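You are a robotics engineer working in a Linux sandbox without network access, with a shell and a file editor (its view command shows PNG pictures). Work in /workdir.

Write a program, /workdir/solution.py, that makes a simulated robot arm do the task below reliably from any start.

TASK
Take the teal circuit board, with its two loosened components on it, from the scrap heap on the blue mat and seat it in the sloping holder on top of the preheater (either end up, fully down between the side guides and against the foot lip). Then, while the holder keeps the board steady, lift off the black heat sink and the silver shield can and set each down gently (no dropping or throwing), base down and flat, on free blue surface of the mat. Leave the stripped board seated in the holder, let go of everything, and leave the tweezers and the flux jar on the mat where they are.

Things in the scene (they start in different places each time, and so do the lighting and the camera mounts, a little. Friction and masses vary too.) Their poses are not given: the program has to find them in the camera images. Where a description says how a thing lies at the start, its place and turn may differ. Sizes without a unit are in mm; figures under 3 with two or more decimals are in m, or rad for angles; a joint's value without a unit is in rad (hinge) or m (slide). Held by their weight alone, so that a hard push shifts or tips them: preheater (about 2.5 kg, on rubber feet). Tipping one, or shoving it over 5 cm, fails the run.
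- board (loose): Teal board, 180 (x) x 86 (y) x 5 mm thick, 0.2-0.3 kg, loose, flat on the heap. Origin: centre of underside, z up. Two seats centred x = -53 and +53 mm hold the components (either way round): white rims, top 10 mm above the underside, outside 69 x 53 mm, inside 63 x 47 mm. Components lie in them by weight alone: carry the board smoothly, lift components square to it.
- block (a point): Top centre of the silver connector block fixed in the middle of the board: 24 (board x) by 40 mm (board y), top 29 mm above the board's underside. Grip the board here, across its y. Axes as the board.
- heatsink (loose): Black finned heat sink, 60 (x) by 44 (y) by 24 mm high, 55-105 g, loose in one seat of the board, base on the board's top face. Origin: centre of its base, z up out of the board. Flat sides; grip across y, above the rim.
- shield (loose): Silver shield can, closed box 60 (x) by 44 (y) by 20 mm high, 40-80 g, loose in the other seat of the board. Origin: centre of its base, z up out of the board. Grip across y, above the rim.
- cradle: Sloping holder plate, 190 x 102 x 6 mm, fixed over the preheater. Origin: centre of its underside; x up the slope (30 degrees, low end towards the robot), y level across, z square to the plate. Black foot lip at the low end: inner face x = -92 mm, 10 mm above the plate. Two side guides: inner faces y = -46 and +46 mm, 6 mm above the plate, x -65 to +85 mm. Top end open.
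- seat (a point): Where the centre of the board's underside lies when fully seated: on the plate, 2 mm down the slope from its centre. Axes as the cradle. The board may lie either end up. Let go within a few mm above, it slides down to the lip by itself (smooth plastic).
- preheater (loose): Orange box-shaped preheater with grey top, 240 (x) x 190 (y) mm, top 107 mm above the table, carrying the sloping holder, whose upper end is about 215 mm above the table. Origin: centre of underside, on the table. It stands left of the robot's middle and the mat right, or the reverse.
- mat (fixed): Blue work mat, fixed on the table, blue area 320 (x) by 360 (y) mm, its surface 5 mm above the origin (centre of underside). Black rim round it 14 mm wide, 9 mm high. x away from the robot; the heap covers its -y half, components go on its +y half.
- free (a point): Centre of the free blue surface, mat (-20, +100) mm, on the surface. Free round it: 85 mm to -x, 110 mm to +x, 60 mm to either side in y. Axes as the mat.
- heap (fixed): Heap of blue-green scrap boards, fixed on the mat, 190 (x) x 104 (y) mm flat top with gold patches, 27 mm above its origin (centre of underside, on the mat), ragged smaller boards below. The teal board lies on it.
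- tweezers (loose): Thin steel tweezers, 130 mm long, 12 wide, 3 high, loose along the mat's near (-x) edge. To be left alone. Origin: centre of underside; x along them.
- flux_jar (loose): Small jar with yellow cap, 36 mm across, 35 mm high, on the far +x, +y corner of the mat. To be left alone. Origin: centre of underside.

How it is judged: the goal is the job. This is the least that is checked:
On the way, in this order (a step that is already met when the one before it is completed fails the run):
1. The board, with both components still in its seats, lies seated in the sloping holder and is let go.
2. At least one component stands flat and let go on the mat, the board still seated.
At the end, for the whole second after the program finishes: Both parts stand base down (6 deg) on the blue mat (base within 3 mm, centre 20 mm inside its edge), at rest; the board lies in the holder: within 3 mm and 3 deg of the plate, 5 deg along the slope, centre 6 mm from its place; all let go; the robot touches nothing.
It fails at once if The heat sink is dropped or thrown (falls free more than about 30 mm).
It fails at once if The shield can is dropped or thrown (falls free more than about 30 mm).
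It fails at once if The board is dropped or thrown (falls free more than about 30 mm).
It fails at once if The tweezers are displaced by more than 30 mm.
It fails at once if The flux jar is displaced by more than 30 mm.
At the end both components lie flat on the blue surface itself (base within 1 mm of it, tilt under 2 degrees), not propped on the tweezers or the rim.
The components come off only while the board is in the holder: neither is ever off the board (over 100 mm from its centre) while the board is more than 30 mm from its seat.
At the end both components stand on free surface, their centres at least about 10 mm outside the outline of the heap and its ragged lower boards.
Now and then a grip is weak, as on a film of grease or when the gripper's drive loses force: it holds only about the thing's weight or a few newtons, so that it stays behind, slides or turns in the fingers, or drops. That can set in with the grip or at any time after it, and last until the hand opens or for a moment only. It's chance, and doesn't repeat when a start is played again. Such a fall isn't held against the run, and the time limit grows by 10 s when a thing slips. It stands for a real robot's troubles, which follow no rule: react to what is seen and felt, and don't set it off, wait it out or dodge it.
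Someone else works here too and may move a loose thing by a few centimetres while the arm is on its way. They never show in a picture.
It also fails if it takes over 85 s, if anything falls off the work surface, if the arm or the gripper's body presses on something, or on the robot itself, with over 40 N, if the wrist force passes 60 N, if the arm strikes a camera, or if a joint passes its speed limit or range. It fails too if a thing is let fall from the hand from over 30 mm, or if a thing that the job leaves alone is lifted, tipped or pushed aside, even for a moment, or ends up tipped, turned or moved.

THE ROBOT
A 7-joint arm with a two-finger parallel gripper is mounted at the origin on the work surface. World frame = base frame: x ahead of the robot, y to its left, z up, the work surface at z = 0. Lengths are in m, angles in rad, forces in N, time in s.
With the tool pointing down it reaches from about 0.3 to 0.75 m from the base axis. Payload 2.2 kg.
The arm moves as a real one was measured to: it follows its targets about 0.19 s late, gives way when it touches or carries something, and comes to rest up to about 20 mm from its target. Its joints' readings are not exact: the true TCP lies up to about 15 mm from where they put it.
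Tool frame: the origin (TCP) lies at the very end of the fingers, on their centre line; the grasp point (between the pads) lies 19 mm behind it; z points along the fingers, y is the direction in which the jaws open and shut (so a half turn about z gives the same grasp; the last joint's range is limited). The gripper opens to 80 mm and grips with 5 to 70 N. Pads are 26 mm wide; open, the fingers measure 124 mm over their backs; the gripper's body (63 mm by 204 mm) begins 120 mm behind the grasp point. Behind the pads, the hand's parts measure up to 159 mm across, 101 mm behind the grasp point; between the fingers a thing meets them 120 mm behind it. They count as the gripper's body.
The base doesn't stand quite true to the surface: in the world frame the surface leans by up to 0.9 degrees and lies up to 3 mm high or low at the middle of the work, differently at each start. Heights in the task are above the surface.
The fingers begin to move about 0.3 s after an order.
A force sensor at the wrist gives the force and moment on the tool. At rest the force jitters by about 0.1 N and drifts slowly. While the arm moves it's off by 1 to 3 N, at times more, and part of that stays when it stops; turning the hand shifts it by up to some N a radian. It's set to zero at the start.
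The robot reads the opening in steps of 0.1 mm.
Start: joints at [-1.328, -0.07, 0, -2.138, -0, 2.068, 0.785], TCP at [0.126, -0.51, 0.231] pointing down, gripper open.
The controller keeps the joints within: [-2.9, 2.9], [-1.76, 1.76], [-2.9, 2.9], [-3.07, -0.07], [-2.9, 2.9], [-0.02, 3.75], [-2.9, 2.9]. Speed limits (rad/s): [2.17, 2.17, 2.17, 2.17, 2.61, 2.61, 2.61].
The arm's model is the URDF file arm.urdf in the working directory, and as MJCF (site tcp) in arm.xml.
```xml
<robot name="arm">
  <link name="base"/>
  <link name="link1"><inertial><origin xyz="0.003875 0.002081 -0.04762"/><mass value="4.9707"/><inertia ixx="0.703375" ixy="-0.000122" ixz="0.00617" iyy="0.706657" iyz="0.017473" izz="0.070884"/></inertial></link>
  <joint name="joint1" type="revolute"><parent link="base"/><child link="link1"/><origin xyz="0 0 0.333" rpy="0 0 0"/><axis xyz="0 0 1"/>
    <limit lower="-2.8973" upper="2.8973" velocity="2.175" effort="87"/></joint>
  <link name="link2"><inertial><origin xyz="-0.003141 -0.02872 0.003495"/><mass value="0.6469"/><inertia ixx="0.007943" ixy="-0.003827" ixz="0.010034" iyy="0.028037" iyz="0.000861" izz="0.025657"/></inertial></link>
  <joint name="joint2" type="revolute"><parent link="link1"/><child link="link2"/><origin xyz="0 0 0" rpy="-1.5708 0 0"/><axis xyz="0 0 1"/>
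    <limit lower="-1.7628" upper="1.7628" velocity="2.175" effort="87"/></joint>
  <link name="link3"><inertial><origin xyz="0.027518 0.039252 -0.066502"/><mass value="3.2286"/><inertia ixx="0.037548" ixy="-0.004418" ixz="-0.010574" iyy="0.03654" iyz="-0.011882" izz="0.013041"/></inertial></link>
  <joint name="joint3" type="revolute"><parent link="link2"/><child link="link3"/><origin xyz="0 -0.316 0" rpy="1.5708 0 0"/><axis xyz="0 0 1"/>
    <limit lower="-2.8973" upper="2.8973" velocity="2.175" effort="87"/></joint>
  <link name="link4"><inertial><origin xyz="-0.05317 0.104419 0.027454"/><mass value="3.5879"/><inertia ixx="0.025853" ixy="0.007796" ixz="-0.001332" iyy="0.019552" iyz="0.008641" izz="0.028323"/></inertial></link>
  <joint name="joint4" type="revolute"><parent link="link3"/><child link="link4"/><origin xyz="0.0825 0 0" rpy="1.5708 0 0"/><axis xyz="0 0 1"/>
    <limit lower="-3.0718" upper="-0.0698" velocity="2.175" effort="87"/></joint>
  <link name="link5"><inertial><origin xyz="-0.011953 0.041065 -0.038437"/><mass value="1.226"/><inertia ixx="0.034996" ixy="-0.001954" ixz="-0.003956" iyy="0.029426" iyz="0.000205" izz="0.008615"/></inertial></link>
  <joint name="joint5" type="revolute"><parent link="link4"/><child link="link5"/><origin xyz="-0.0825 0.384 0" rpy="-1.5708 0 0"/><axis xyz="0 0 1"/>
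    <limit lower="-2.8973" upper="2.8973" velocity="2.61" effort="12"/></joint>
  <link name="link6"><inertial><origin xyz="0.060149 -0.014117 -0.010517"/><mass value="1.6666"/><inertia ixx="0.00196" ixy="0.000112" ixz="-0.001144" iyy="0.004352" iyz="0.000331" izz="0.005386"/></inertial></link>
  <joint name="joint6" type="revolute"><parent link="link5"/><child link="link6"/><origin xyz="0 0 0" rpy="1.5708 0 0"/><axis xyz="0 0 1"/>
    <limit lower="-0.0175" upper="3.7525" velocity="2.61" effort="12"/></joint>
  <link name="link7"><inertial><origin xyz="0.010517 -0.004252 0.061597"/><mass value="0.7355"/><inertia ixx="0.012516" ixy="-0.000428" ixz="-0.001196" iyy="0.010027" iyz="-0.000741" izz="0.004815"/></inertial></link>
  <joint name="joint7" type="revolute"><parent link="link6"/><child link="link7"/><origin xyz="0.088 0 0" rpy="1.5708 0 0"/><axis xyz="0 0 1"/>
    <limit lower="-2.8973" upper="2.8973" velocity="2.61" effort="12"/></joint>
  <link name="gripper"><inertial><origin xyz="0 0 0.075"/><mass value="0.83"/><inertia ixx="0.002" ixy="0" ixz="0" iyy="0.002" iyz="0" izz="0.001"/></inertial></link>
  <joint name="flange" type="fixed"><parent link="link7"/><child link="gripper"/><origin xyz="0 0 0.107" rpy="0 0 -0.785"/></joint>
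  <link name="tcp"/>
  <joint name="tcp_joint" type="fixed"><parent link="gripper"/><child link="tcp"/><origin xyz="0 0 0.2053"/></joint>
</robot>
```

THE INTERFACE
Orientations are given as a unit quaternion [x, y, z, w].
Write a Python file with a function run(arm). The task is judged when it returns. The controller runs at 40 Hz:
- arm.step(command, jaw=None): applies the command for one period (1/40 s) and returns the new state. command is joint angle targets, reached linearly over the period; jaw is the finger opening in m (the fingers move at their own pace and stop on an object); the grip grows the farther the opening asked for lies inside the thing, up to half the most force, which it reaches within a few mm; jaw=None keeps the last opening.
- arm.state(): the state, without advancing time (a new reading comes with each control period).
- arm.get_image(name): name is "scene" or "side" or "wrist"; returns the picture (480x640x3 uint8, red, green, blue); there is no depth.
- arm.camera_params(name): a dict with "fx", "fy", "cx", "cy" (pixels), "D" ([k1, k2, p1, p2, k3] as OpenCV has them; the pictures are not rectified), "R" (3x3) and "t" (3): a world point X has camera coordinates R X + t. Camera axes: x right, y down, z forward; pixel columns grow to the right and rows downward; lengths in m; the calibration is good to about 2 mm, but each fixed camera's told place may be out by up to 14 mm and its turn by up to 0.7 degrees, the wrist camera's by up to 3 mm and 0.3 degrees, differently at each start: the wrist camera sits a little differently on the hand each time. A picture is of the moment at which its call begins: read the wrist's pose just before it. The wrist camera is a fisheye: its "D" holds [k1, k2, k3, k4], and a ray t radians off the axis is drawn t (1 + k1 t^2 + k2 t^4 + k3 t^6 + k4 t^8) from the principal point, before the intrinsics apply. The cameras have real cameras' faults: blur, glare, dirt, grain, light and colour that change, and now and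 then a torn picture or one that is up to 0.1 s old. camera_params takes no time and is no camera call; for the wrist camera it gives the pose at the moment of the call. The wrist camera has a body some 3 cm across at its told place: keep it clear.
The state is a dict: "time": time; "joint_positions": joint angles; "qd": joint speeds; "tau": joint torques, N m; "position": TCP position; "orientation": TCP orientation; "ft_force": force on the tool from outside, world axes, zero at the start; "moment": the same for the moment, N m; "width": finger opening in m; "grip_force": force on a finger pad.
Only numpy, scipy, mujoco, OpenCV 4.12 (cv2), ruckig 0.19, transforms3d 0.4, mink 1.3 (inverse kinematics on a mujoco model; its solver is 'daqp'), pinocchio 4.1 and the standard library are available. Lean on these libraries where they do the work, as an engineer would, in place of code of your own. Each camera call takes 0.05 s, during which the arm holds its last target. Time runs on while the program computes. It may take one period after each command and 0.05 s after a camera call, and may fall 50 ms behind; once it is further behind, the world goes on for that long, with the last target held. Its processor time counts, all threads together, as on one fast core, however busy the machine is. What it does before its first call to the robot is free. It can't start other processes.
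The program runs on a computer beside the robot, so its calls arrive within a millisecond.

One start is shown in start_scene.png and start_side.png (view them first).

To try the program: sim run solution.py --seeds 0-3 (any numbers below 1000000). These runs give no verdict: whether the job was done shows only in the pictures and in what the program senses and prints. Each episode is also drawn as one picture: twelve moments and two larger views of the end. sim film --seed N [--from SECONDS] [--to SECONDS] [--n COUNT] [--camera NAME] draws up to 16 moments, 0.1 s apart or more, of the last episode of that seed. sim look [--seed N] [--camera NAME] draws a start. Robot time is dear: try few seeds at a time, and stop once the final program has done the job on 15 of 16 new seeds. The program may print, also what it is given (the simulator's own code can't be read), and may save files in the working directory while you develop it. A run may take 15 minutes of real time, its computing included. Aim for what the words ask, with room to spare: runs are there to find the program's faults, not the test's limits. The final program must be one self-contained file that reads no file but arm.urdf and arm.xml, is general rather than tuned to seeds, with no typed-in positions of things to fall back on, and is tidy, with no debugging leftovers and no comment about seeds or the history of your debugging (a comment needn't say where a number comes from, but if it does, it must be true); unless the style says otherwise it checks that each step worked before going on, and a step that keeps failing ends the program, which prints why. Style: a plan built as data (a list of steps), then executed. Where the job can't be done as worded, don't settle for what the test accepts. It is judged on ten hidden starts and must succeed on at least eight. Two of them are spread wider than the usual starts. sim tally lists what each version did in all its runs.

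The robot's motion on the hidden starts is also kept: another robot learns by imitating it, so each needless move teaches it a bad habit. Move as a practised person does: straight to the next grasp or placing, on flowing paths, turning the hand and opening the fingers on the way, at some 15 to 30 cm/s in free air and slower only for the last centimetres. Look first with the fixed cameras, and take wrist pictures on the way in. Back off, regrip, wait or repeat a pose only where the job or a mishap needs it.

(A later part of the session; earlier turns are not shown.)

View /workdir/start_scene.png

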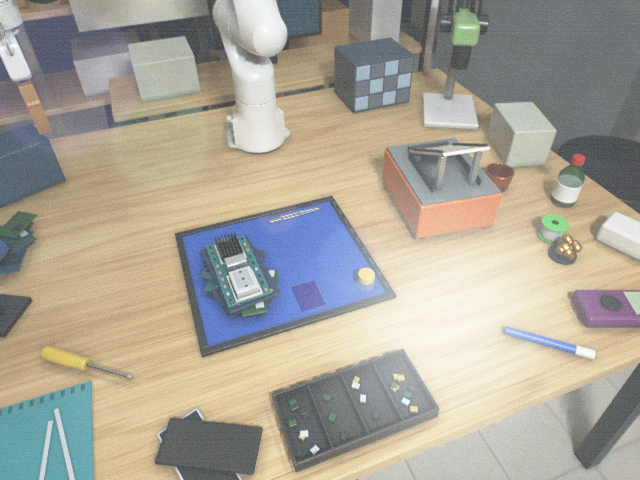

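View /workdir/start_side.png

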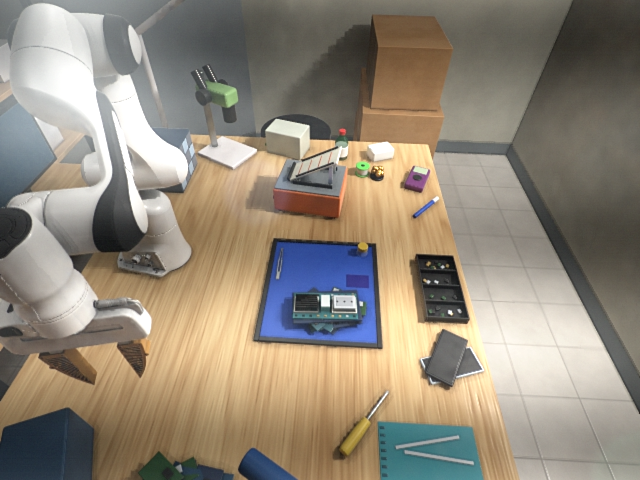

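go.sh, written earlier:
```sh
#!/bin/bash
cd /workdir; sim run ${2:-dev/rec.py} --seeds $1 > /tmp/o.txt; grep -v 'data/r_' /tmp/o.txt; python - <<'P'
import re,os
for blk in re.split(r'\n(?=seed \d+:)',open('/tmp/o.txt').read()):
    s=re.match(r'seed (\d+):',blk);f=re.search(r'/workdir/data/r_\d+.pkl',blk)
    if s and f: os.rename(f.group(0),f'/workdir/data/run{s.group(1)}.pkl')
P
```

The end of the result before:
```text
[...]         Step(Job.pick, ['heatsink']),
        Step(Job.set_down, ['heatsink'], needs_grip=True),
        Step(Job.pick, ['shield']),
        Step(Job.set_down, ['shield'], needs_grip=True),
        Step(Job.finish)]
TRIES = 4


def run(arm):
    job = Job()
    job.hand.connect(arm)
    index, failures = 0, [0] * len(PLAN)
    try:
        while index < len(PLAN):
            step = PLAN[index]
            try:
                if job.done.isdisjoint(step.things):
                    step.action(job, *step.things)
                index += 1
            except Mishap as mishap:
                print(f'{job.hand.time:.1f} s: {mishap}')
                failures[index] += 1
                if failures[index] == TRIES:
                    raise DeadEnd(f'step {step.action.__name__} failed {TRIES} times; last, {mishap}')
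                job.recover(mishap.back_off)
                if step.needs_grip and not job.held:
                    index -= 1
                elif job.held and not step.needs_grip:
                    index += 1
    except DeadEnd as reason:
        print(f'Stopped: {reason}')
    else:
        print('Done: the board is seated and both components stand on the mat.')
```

```bash
cd /workdir && python - <<'P'
import sys;sys.path.insert(0,'/workdir/dev')
from ed import edit
edit(("            on_mat = shift(10, -85, 32)\n","            on_mat = shift(10, -85, 32)     # centre of the search: the mat's -y half, at the heap's height\n"),
("                deque(self.sight(picture, other))\n","                list(self.sight(picture, other))        # without pauses, as the arm stands still\n"),
("            return lambda: self.where(name) @ shift(-dip / 2, -self.centring, kind.tips + dip + height, pitch=lean)\n",
"            grasp = shift(-dip / 2, -self.centring, kind.tips + dip + height, pitch=lean)\n            return lambda: self.where(name) @ grasp\n"),
("BENCH = [","# Searches: places on the bench, and steps to try round a pose.\nBENCH = ["),
("    def without(self, name):\n",'    def without(self, name):\n        """The scene without this thing and what rides on it."""\n'),
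)
P
sim run solution.py --seeds 200-203 | grep -v drawn; python dev/ends.py 200 201 202 203
```

View /workdir/pics/ends.png

```text
seed 200: ran (22.15 s, 1.02 s of it while the program computed)
  peaks (forces smoothed over 0.04 s; joint_speed as a share of its limit): {'wrist_N': 9.17, 'joint_speed': 0.51}
  printed:
    Done: the board is seated and both components stand on the mat.
seed 201: ran (23.42 s, 0.97 s of it while the program computed)
  peaks (forces smoothed over 0.04 s; joint_speed as a share of its limit): {'wrist_N': 7.59, 'joint_speed': 0.58}
  printed:
    Done: the board is seated and both components stand on the mat.
seed 202: ran (22.26 s, 0.98 s of it while the program computed)
  peaks (forces smoothed over 0.04 s; joint_speed as a share of its limit): {'wrist_N': 9.15, 'joint_speed': 0.41}
  printed:
    Done: the board is seated and both components stand on the mat.
seed 203: ran (28.81 s, 0.86 s of it while the program computed)
  peaks (forces smoothed over 0.04 s; joint_speed as a share of its limit): {'wrist_N': 8.59, 'joint_speed': 0.41}; upsets: ['preheater was moved 23 mm at 10.2 s']
  printed:
    5.1 s: the grip gave way
    10.3 s: the board came down on a guide or the lip
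    22.5 s: the grip gave way
    Done: the board is seated and both components stand on the mat.
4 run
```

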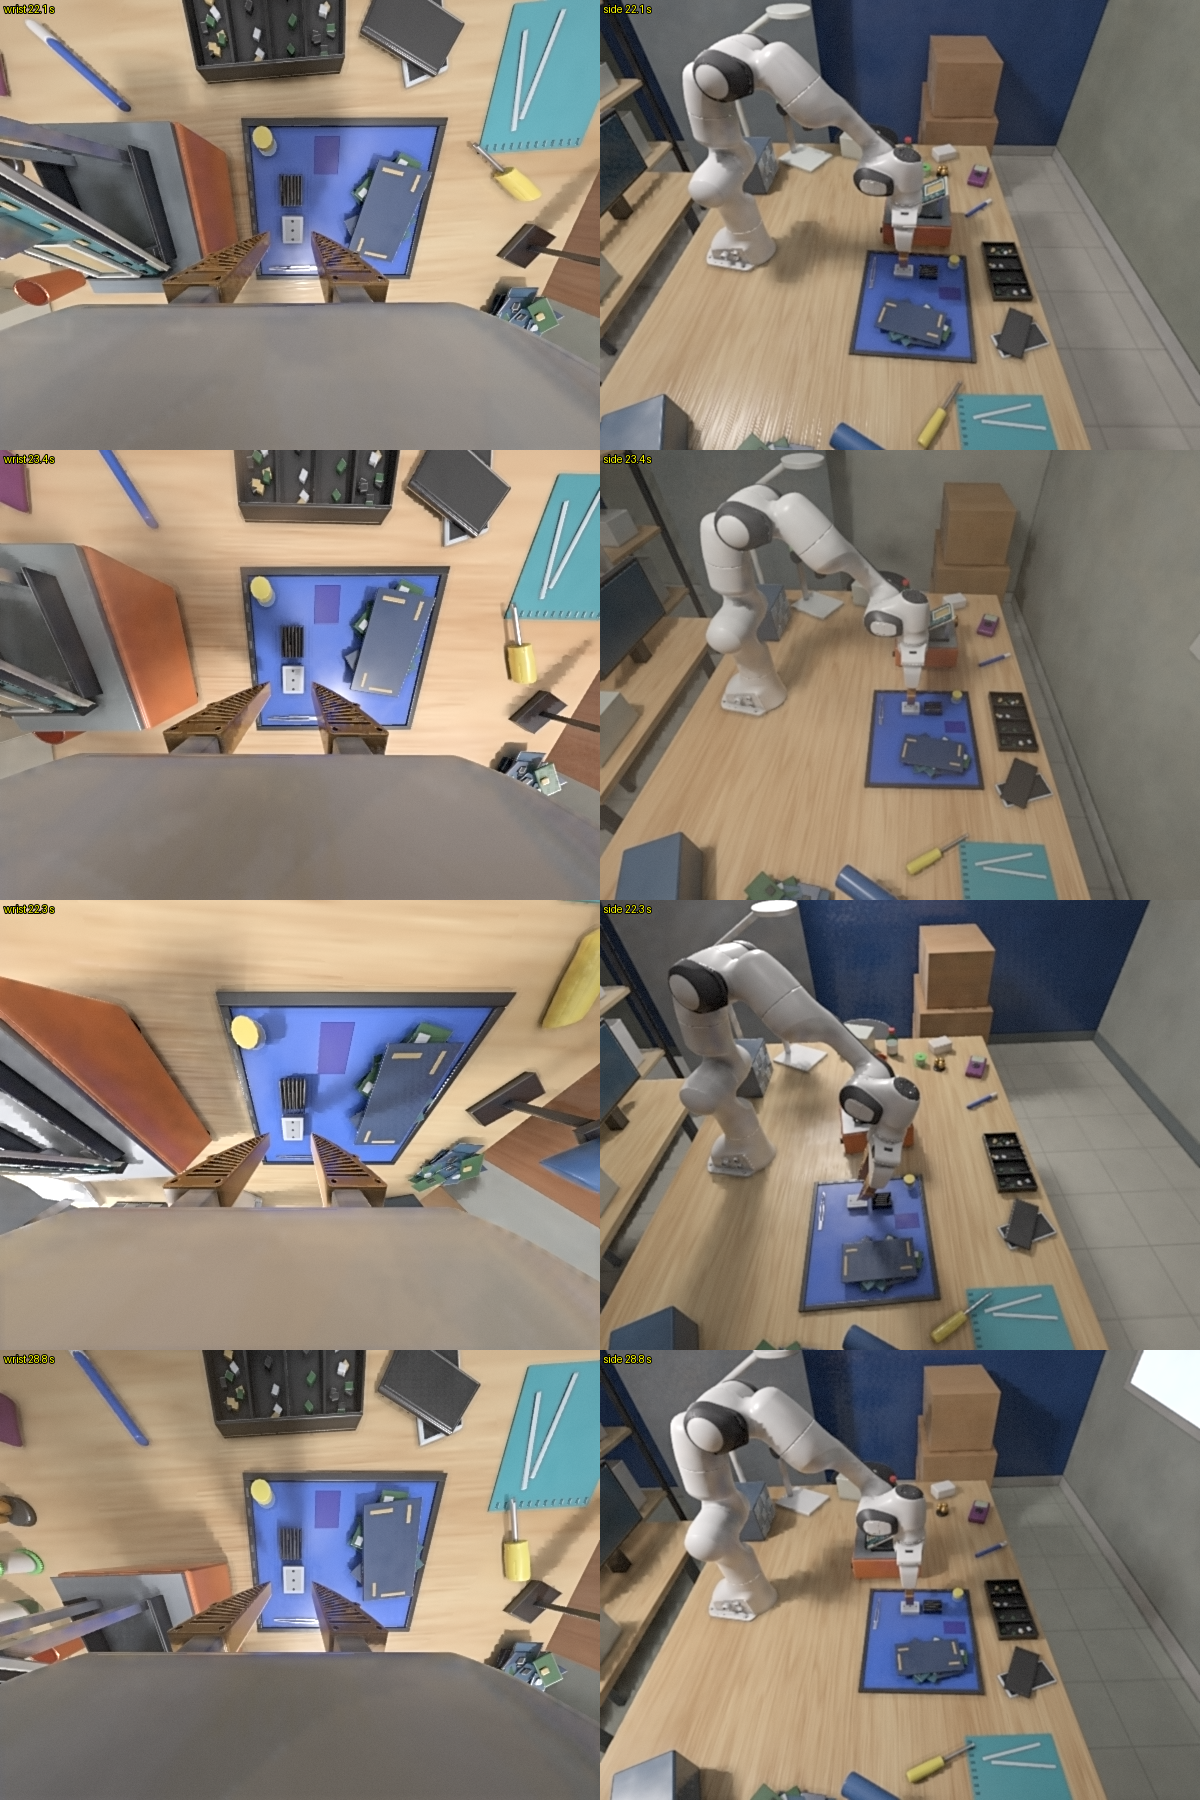

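```bash
cd /workdir && sim film --seed 203 --from 9.8 --to 25 --n 12 --camera wrist; cp $(ls -t pics/part_*_203.png | head -1) pics/p.png; sim run solution.py --seeds 204-207 | grep -v drawn; python dev/ends.py 204 205 206 207
```

View /workdir/pics/p.png

View /workdir/pics/ends.png

```text
picture: /workdir/pics/part_3_203.png
seed 204: ran (25.22 s, 0.77 s of it while the program computed)
  peaks (forces smoothed over 0.04 s; joint_speed as a share of its limit): {'wrist_N': 7.83, 'joint_speed': 0.44}
  printed:
    18.8 s: the grip gave way
    Done: the board is seated and both components stand on the mat.
seed 205: ran (24.33 s, 1.31 s of it while the program computed)
  peaks (forces smoothed over 0.04 s; joint_speed as a share of its limit): {'wrist_N': 7.18, 'joint_speed': 0.6}; upsets: ['preheater was moved 21 mm at 7.6 s']
  printed:
    20.5 s: the shield slipped out of the fingers
    Done: the board is seated and both components stand on the mat.
seed 206: ran (24.98 s, 0.91 s of it while the program computed)
  peaks (forces smoothed over 0.04 s; joint_speed as a share of its limit): {'wrist_N': 7.74, 'joint_speed': 0.42}; upsets: ['preheater was moved 22 mm at 8.2 s']
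  printed:
    8.4 s: the board came down on a guide or the lip
    Done: the board is seated and both components stand on the mat.
seed 207: ran (25.11 s, 0.91 s of it while the program computed)
  peaks (forces smoothed over 0.04 s; joint_speed as a share of its limit): {'wrist_N': 8.72, 'joint_speed': 0.69}; upsets: ['preheater was moved 16 mm at 6.5 s']
  printed:
    11.6 s: the grip gave way
    Done: the board is seated and both components stand on the mat.
4 run
```

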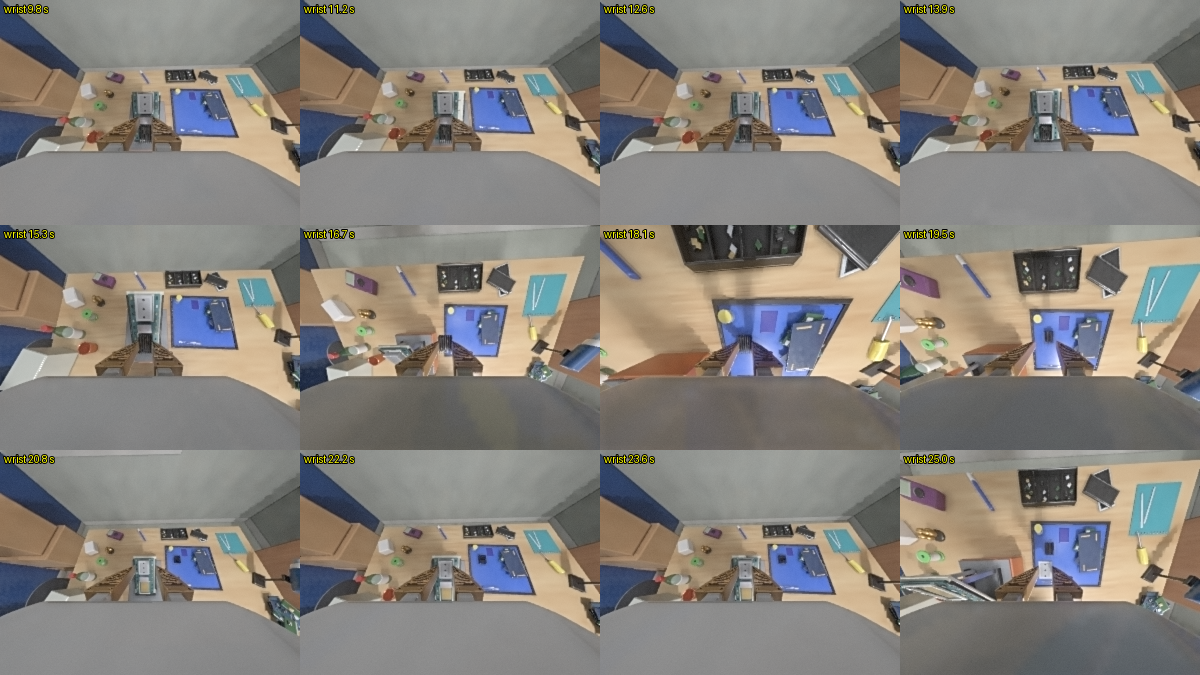

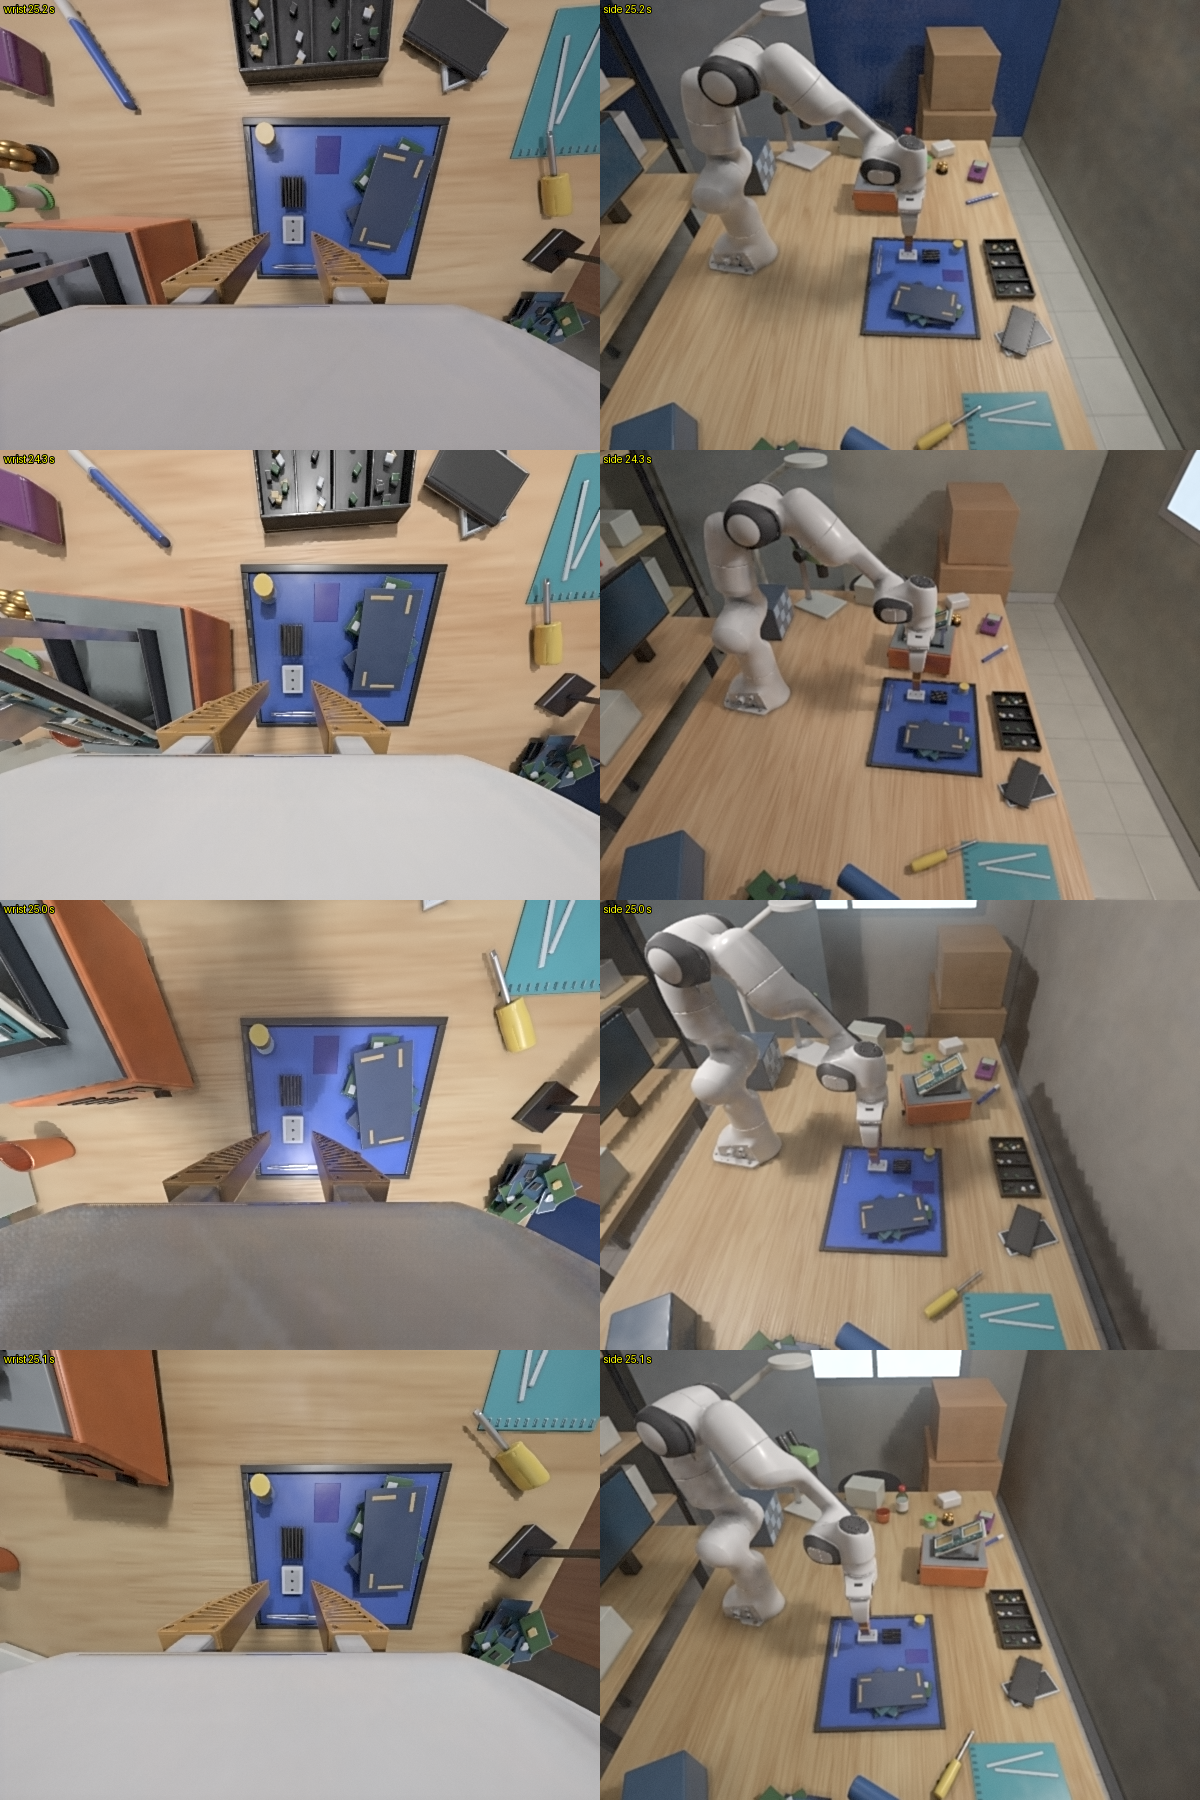

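```bash
cd /workdir && sim film --seed 205 --from 19.2 --to 22.2 --n 16 --camera wrist; cp $(ls -t pics/part_*_205.png | head -1) pics/p.png; sim tally | tail -3
```

View /workdir/pics/p.png

```text
picture: /workdir/pics/part_4_205.png
version 10, dev/rec.py: 2 runs, on seeds 108; peak wrist force 12 N, highest fall 0 mm, largest shift of a thing to be left alone 0 mm
version 11, dev/lean.py: 1 runs, on seeds 2; peak wrist force 7 N, highest fall 0 mm, largest shift of a thing to be left alone 0 mm
version 12, solution.py as it stands: 8 runs, on seeds 200-207; peak wrist force 9 N, highest fall 0 mm, largest shift of a thing to be left alone 0 mm
```

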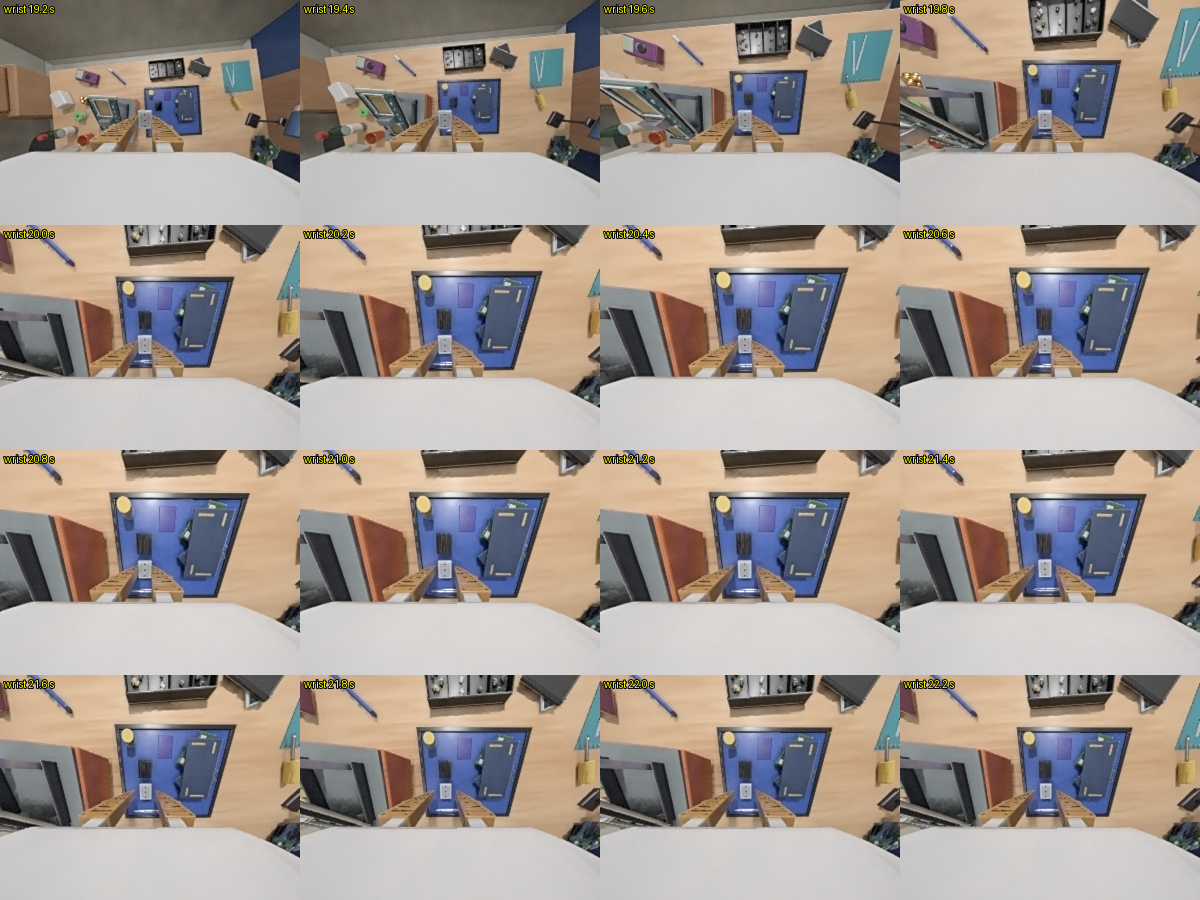

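```bash
cd /workdir && export OMP_NUM_THREADS=1; python - <<'P'
import sys;sys.path.insert(0,'/workdir/dev')
from ed import edit
edit(("            if self.held and hand.state['width'] < (KINDS[self.held].width - 6) * MM:\n","            if self.held and self.empty(self.held):\n"),
("        if name == landmark and hand.state['width'] < (kind.width - 10) * MM:\n","        if name == landmark and self.empty(name):\n"),
("    def watch(self, *names",'''    def empty(self, name):
        """Whether the fingers have shut past this thing. Their pads give some millimetres under load."""
        inside = KINDS[name].width - self.hand.state['width'] / MM
        return inside > SQUEEZE - 2 or inside > 6 and self.hand.state['grip_force'] < 1

    def watch(self, *names'''),
("hand.jaw = (kind.width - 14) * MM","hand.jaw = (kind.width - SQUEEZE) * MM"),
("PAD = 26 ","SQUEEZE = 14    # how far inside a thing the fingers are told to close, mm\nPAD = 26 "),
)
P
dev/go.sh 205; python - <<'P'
import pickle,glob,numpy as np
for fn in sorted(glob.glob('/workdir/data/run*.pkl')):
    S=pickle.load(open(fn,'rb'))['steps']
    print(fn[14:],[round(min([s['width']*1e3 for s in S if abs(s['jaw']-j)<1e-4 and s['grip_force']>15] or [0]),1) for j in(.026,.030)],end='; ')
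P
python dev/log.py 205 1 20 21 | grep -v '#'
```

```text
seed 205: ran (23.37 s, 1.04 s of it while the program computed)
  peaks (forces smoothed over 0.04 s; joint_speed as a share of its limit): {'wrist_N': 7.14, 'joint_speed': 0.62}; upsets: ['preheater was moved 21 mm at 7.6 s']
  printed:
    Done: the board is seated and both components stand on the mat.
seed 205 drawn, picture: /workdir/pics/film_66_205.png
1 run
run0.pkl [36.6, 40.0]; run1.pkl [36.2, 40.0]; run10.pkl [37.7, 40.5]; run108.pkl [37.7, 41.6]; run11.pkl [36.7, 40.1]; run12.pkl [37.6, 41.6]; run13.pkl [37.7, 41.6]; run14.pkl [37.7, 41.8]; run15.pkl [36.5, 39.6]; run2.pkl [37.6, 41.1]; run205.pkl [37.7, 41.5]; run3.pkl [37.6, 40.3]; run4.pkl [37.8, 41.7]; run5.pkl [37.7, 41.6]; run6.pkl [37.7, 41.6]; run7.pkl [37.7, 41.6]; run8.pkl [37.7, 41.6]; run9.pkl [37.7, 41.6]; run900.pkl [36.6, 40.0]; 20.02 == touch
20.02 [538.8   8.7  61.1  -2.6  -1.   -0.5] v15 lag[-0.7 -1.7 -0.2] e5 F[-0.3  1.5 -0.5] w41.5 g35 
20.04 [538.4   8.5  57.8  -2.6  -1.   -0.6] v13 lag[-0.5 -1.5  0.1] e4 F[-0.4  0.1  1. ] w41.5 g35 
20.07 [538.2   8.2  55.   -2.6  -1.   -0.6] v12 lag[-0.3 -1.3  0.4] e3 F[ 0.  -0.2  0.1] w41.5 g35 
20.09 [538.    8.   52.3  -2.6  -1.   -0.6] v11 lag[-0.3 -1.1  0.5] e3 F[ 0.7  0.4 -0.6] w41.5 g35 
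20.12 [537.7   7.7  49.7  -2.6  -1.   -0.6] v10 lag[-0.2 -0.9  0.7] e3 F[ 0.4  0.7 -0.5] w41.5 g35 
20.14 [537.5   7.5  47.3  -2.7  -1.   -0.6] v10 lag[-0.2 -0.7  0.9] e3 F[ 0.7  1.  -0.7] w41.5 g35 
20.17 [537.3   7.3  44.9  -2.7  -1.   -0.7] v10 lag[-0.1 -0.4  1.1] e3 F[ 0.1  0.8 -0.1] w41.5 g35 
20.19 [537.1   7.1  42.7  -2.7  -1.   -0.7] v9 lag[-0.1 -0.2  1.2] e3 F[ 1.  -0.2 -0.2] w41.5 g35 
20.22 [536.9   6.9  40.5  -2.7  -1.   -0.7] v9 lag[-0.   0.   1.2] e4 F[ 0.7 -0.3 -0.5] w41.5 g35 
20.24 [536.8   6.8  38.5  -2.7  -1.   -0.7] v8 lag[0.  0.2 1.3] e4 F[ 0.1 -0.4 -0.7] w41.5 g35 
20.27 [536.6   6.7  36.6  -2.7  -1.   -0.7] v8 lag[0.  0.3 1.2] e4 F[ 0.3 -0.4 -0.9] w41.5 g35 
20.29 [536.5   6.6  34.8  -2.7  -1.   -0.7] v7 lag[0.1 0.4 1.1] e4 F[ 0.2  0.3 -2. ] w41.5 g35 
20.32 [536.4   6.7  33.2  -2.7  -1.   -0.7] v6 lag[0.  0.5 1. ] e4 F[-0.1  0.7 -1. ] w41.5 g35 
20.34 [536.3   6.7  31.8  -2.7  -1.   -0.7] v6 lag[0.  0.5 0.8] e4 F[ 0.   0.5 -1.4] w41.5 g35 
20.37 [536.4   6.7  30.6  -2.7  -1.   -0.6] v5 lag[-0.   0.4  0.6] e4 F[ 0.4  0.3 -0.9] w41.5 g35 
20.39 [536.4   6.9  29.4  -2.7  -1.   -0.6] v4 lag[-0.1  0.4  0.4] e3 F[ 0.8  0.6 -0.5] w41.5 g35 
20.42 [536.5   7.   28.5  -2.7  -1.   -0.6] v4 lag[-0.2  0.3  0.2] e3 F[ 0.3  0.6 -0.2] w41.5 g35 
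20.44 [536.5   7.1  27.6  -2.7  -1.   -0.6] v4 lag[-0.3  0.1 -0. ] e3 F[-0.   0.5 -0.8] w41.5 g35 
20.47 [536.6   7.2  26.8  -2.7  -1.   -0.6] v3 lag[-0.4 -0.  -0.2] e2 F[ 0.5  1.  -0.1] w41.5 g35 
20.49 [536.6   7.4  26.   -2.7  -1.   -0.5] v3 lag[-0.4 -0.1 -0.4] e2 F[ 0.5  0.4 -0.6] w41.5 g35 
20.52 [536.7   7.5  25.3  -2.7  -1.   -0.5] v3 lag[-0.5 -0.3 -0.5] e2 F[ 0.4  0.2 -0.7] w41.5 g35 
20.54 [536.7   7.6  24.6  -2.7  -1.   -0.5] v3 lag[-0.5 -0.4 -0.6] e2 F[ 0.4 -0.2 -0.6] w41.5 g35 
20.57 [536.7   7.7  23.9  -2.6  -1.   -0.5] v3 lag[-0.5 -0.5 -0.7] e2 F[ 0.3  0.4 -0.4] w41.5 g35 
20.59 [536.7   7.7  23.1  -2.6  -1.   -0.5] v3 lag[-0.5 -0.6 -0.7] e2 F[0.3 0.7 0.2] w41.5 g35 
20.62 [536.7   7.7  22.4  -2.6  -1.   -0.5] v3 lag[-0.4 -0.6 -0.8] e2 F[-0.1  0.7 -0.1] w41.5 g35 
20.64 [536.6   7.6  21.6  -2.5  -1.   -0.5] v3 lag[-0.4 -0.6 -0.8] e2 F[-0.5  0.4  1.2] w41.5 g35 
20.67 == hold
20.67 == release
20.67 == until
20.67 [536.8   7.6  21.3  -2.5  -1.1  -0.5] v1 lag[-0.4 -0.6 -0.7] e2 F[-3.8  0.2 12.1] w41.5 g35 
20.69 [536.9   7.6  21.4  -2.5  -1.1  -0.5] v1 lag[-0.5 -0.5 -1.9] e4 F[-0.5  0.4  3.1] w41.5 g35 X
20.72 [537.1   7.6  21.3  -2.5  -1.1  -0.5] v0 lag[-0.7 -0.5 -2. ] e4 F[-1.8  0.4  5.8] w41.5 g35 X
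20.74 [537.2   7.5  21.3  -2.4  -1.1  -0.5] v0 lag[-0.8 -0.5 -2. ] e4 F[-1.6  0.4  6.1] w41.5 g35 X
20.77 [537.2   7.5  21.4  -2.4  -1.1  -0.5] v0 lag[-0.9 -0.5 -2. ] e6 F[-0.8  1.1  4. ] w41.5 g35 X
20.79 [537.2   7.5  21.4  -2.4  -1.1  -0.4] v0 lag[-0.9 -0.4 -2. ] e6 F[-0.4  0.9  2.3] w41.5 g35 X
20.82 [537.2   7.5  21.3  -2.4  -1.1  -0.4] v0 lag[-0.9 -0.5 -2. ] e5 F[-0.3  0.6  3.3] w41.5 g35 X
20.84 [537.2   7.5  21.3  -2.4  -1.1  -0.4] v0 lag[-0.9 -0.4 -2. ] e5 F[-0.2  0.5  3.3] w41.5 g35 X
20.87 [537.2   7.5  21.4  -2.4  -1.1  -0.4] v0 lag[-0.9 -0.4 -2. ] e5 F[0.  0.5 3.2] w41.5 g35 X
20.89 [537.2   7.5  21.3  -2.4  -1.1  -0.4] v0 lag[-0.9 -0.4 -2. ] e6 F[-0.1  0.7  3.2] w41.5 g35 X
20.92 [537.2   7.5  21.3  -2.4  -1.1  -0.4] v0 lag[-0.9 -0.4 -2. ] e6 F[0.1 0.5 3.2] w41.5 g35 X
20.94 [537.2   7.5  21.3  -2.3  -1.1  -0.5] v0 lag[-0.9 -0.4 -2. ] e6 F[0.3 0.5 3. ] w41.5 g35 X
20.97 [537.2   7.5  21.3  -2.3  -1.1  -0.5] v0 lag[-0.9 -0.4 -2. ] e6 F[0.2 0.6 2.9] w41.5 g35 X
20.99 [537.2   7.5  21.3  -2.3  -1.1  -0.5] v0 lag[-0.9 -0.5 -2. ] e7 F[0.2 0.6 2.2] w42.4 g8 X
```

```bash
cd /workdir && cat > dev/ends.py <<'P'
import sys,glob,cv2,numpy as np,os
r=[]
for s in sys.argv[1:]:
    im=cv2.imread(max(glob.glob(f'/workdir/pics/film_*_{s}.png'),key=os.path.getmtime))
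    r.append(np.hstack([im[675:],cv2.resize(im[450:675,900:],(600,450),interpolation=cv2.INTER_CUBIC)]))
cv2.imwrite('/workdir/pics/ends.png',np.vstack(r))
P
sim run solution.py --seeds 300-303 | grep -v drawn; python dev/ends.py 300 301 302 303
```

View /workdir/pics/ends.png

```text
seed 300: ran (24.63 s, 0.86 s of it while the program computed)
  peaks (forces smoothed over 0.04 s; joint_speed as a share of its limit): {'wrist_N': 8.19, 'joint_speed': 0.59}; upsets: ['preheater was moved 15 mm at 7.1 s']
  printed:
    Done: the board is seated and both components stand on the mat.
seed 301: ran (23.12 s, 0.78 s of it while the program computed)
  peaks (forces smoothed over 0.04 s; joint_speed as a share of its limit): {'wrist_N': 7.02, 'joint_speed': 0.39}; upsets: ['preheater was moved 23 mm at 6.5 s']
  printed:
    Done: the board is seated and both components stand on the mat.
seed 302: ran (23.77 s, 0.85 s of it while the program computed)
  peaks (forces smoothed over 0.04 s; joint_speed as a share of its limit): {'wrist_N': 11.0, 'joint_speed': 0.51}; upsets: ['preheater was moved 35 mm at 2.6 s']
  printed:
    Done: the board is seated and both components stand on the mat.
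seed 303: ran (26.29 s, 0.92 s of it while the program computed)
  peaks (forces smoothed over 0.04 s; joint_speed as a share of its limit): {'wrist_N': 6.73, 'joint_speed': 0.47}
  printed:
    Done: the board is seated and both components stand on the mat.
4 run
```

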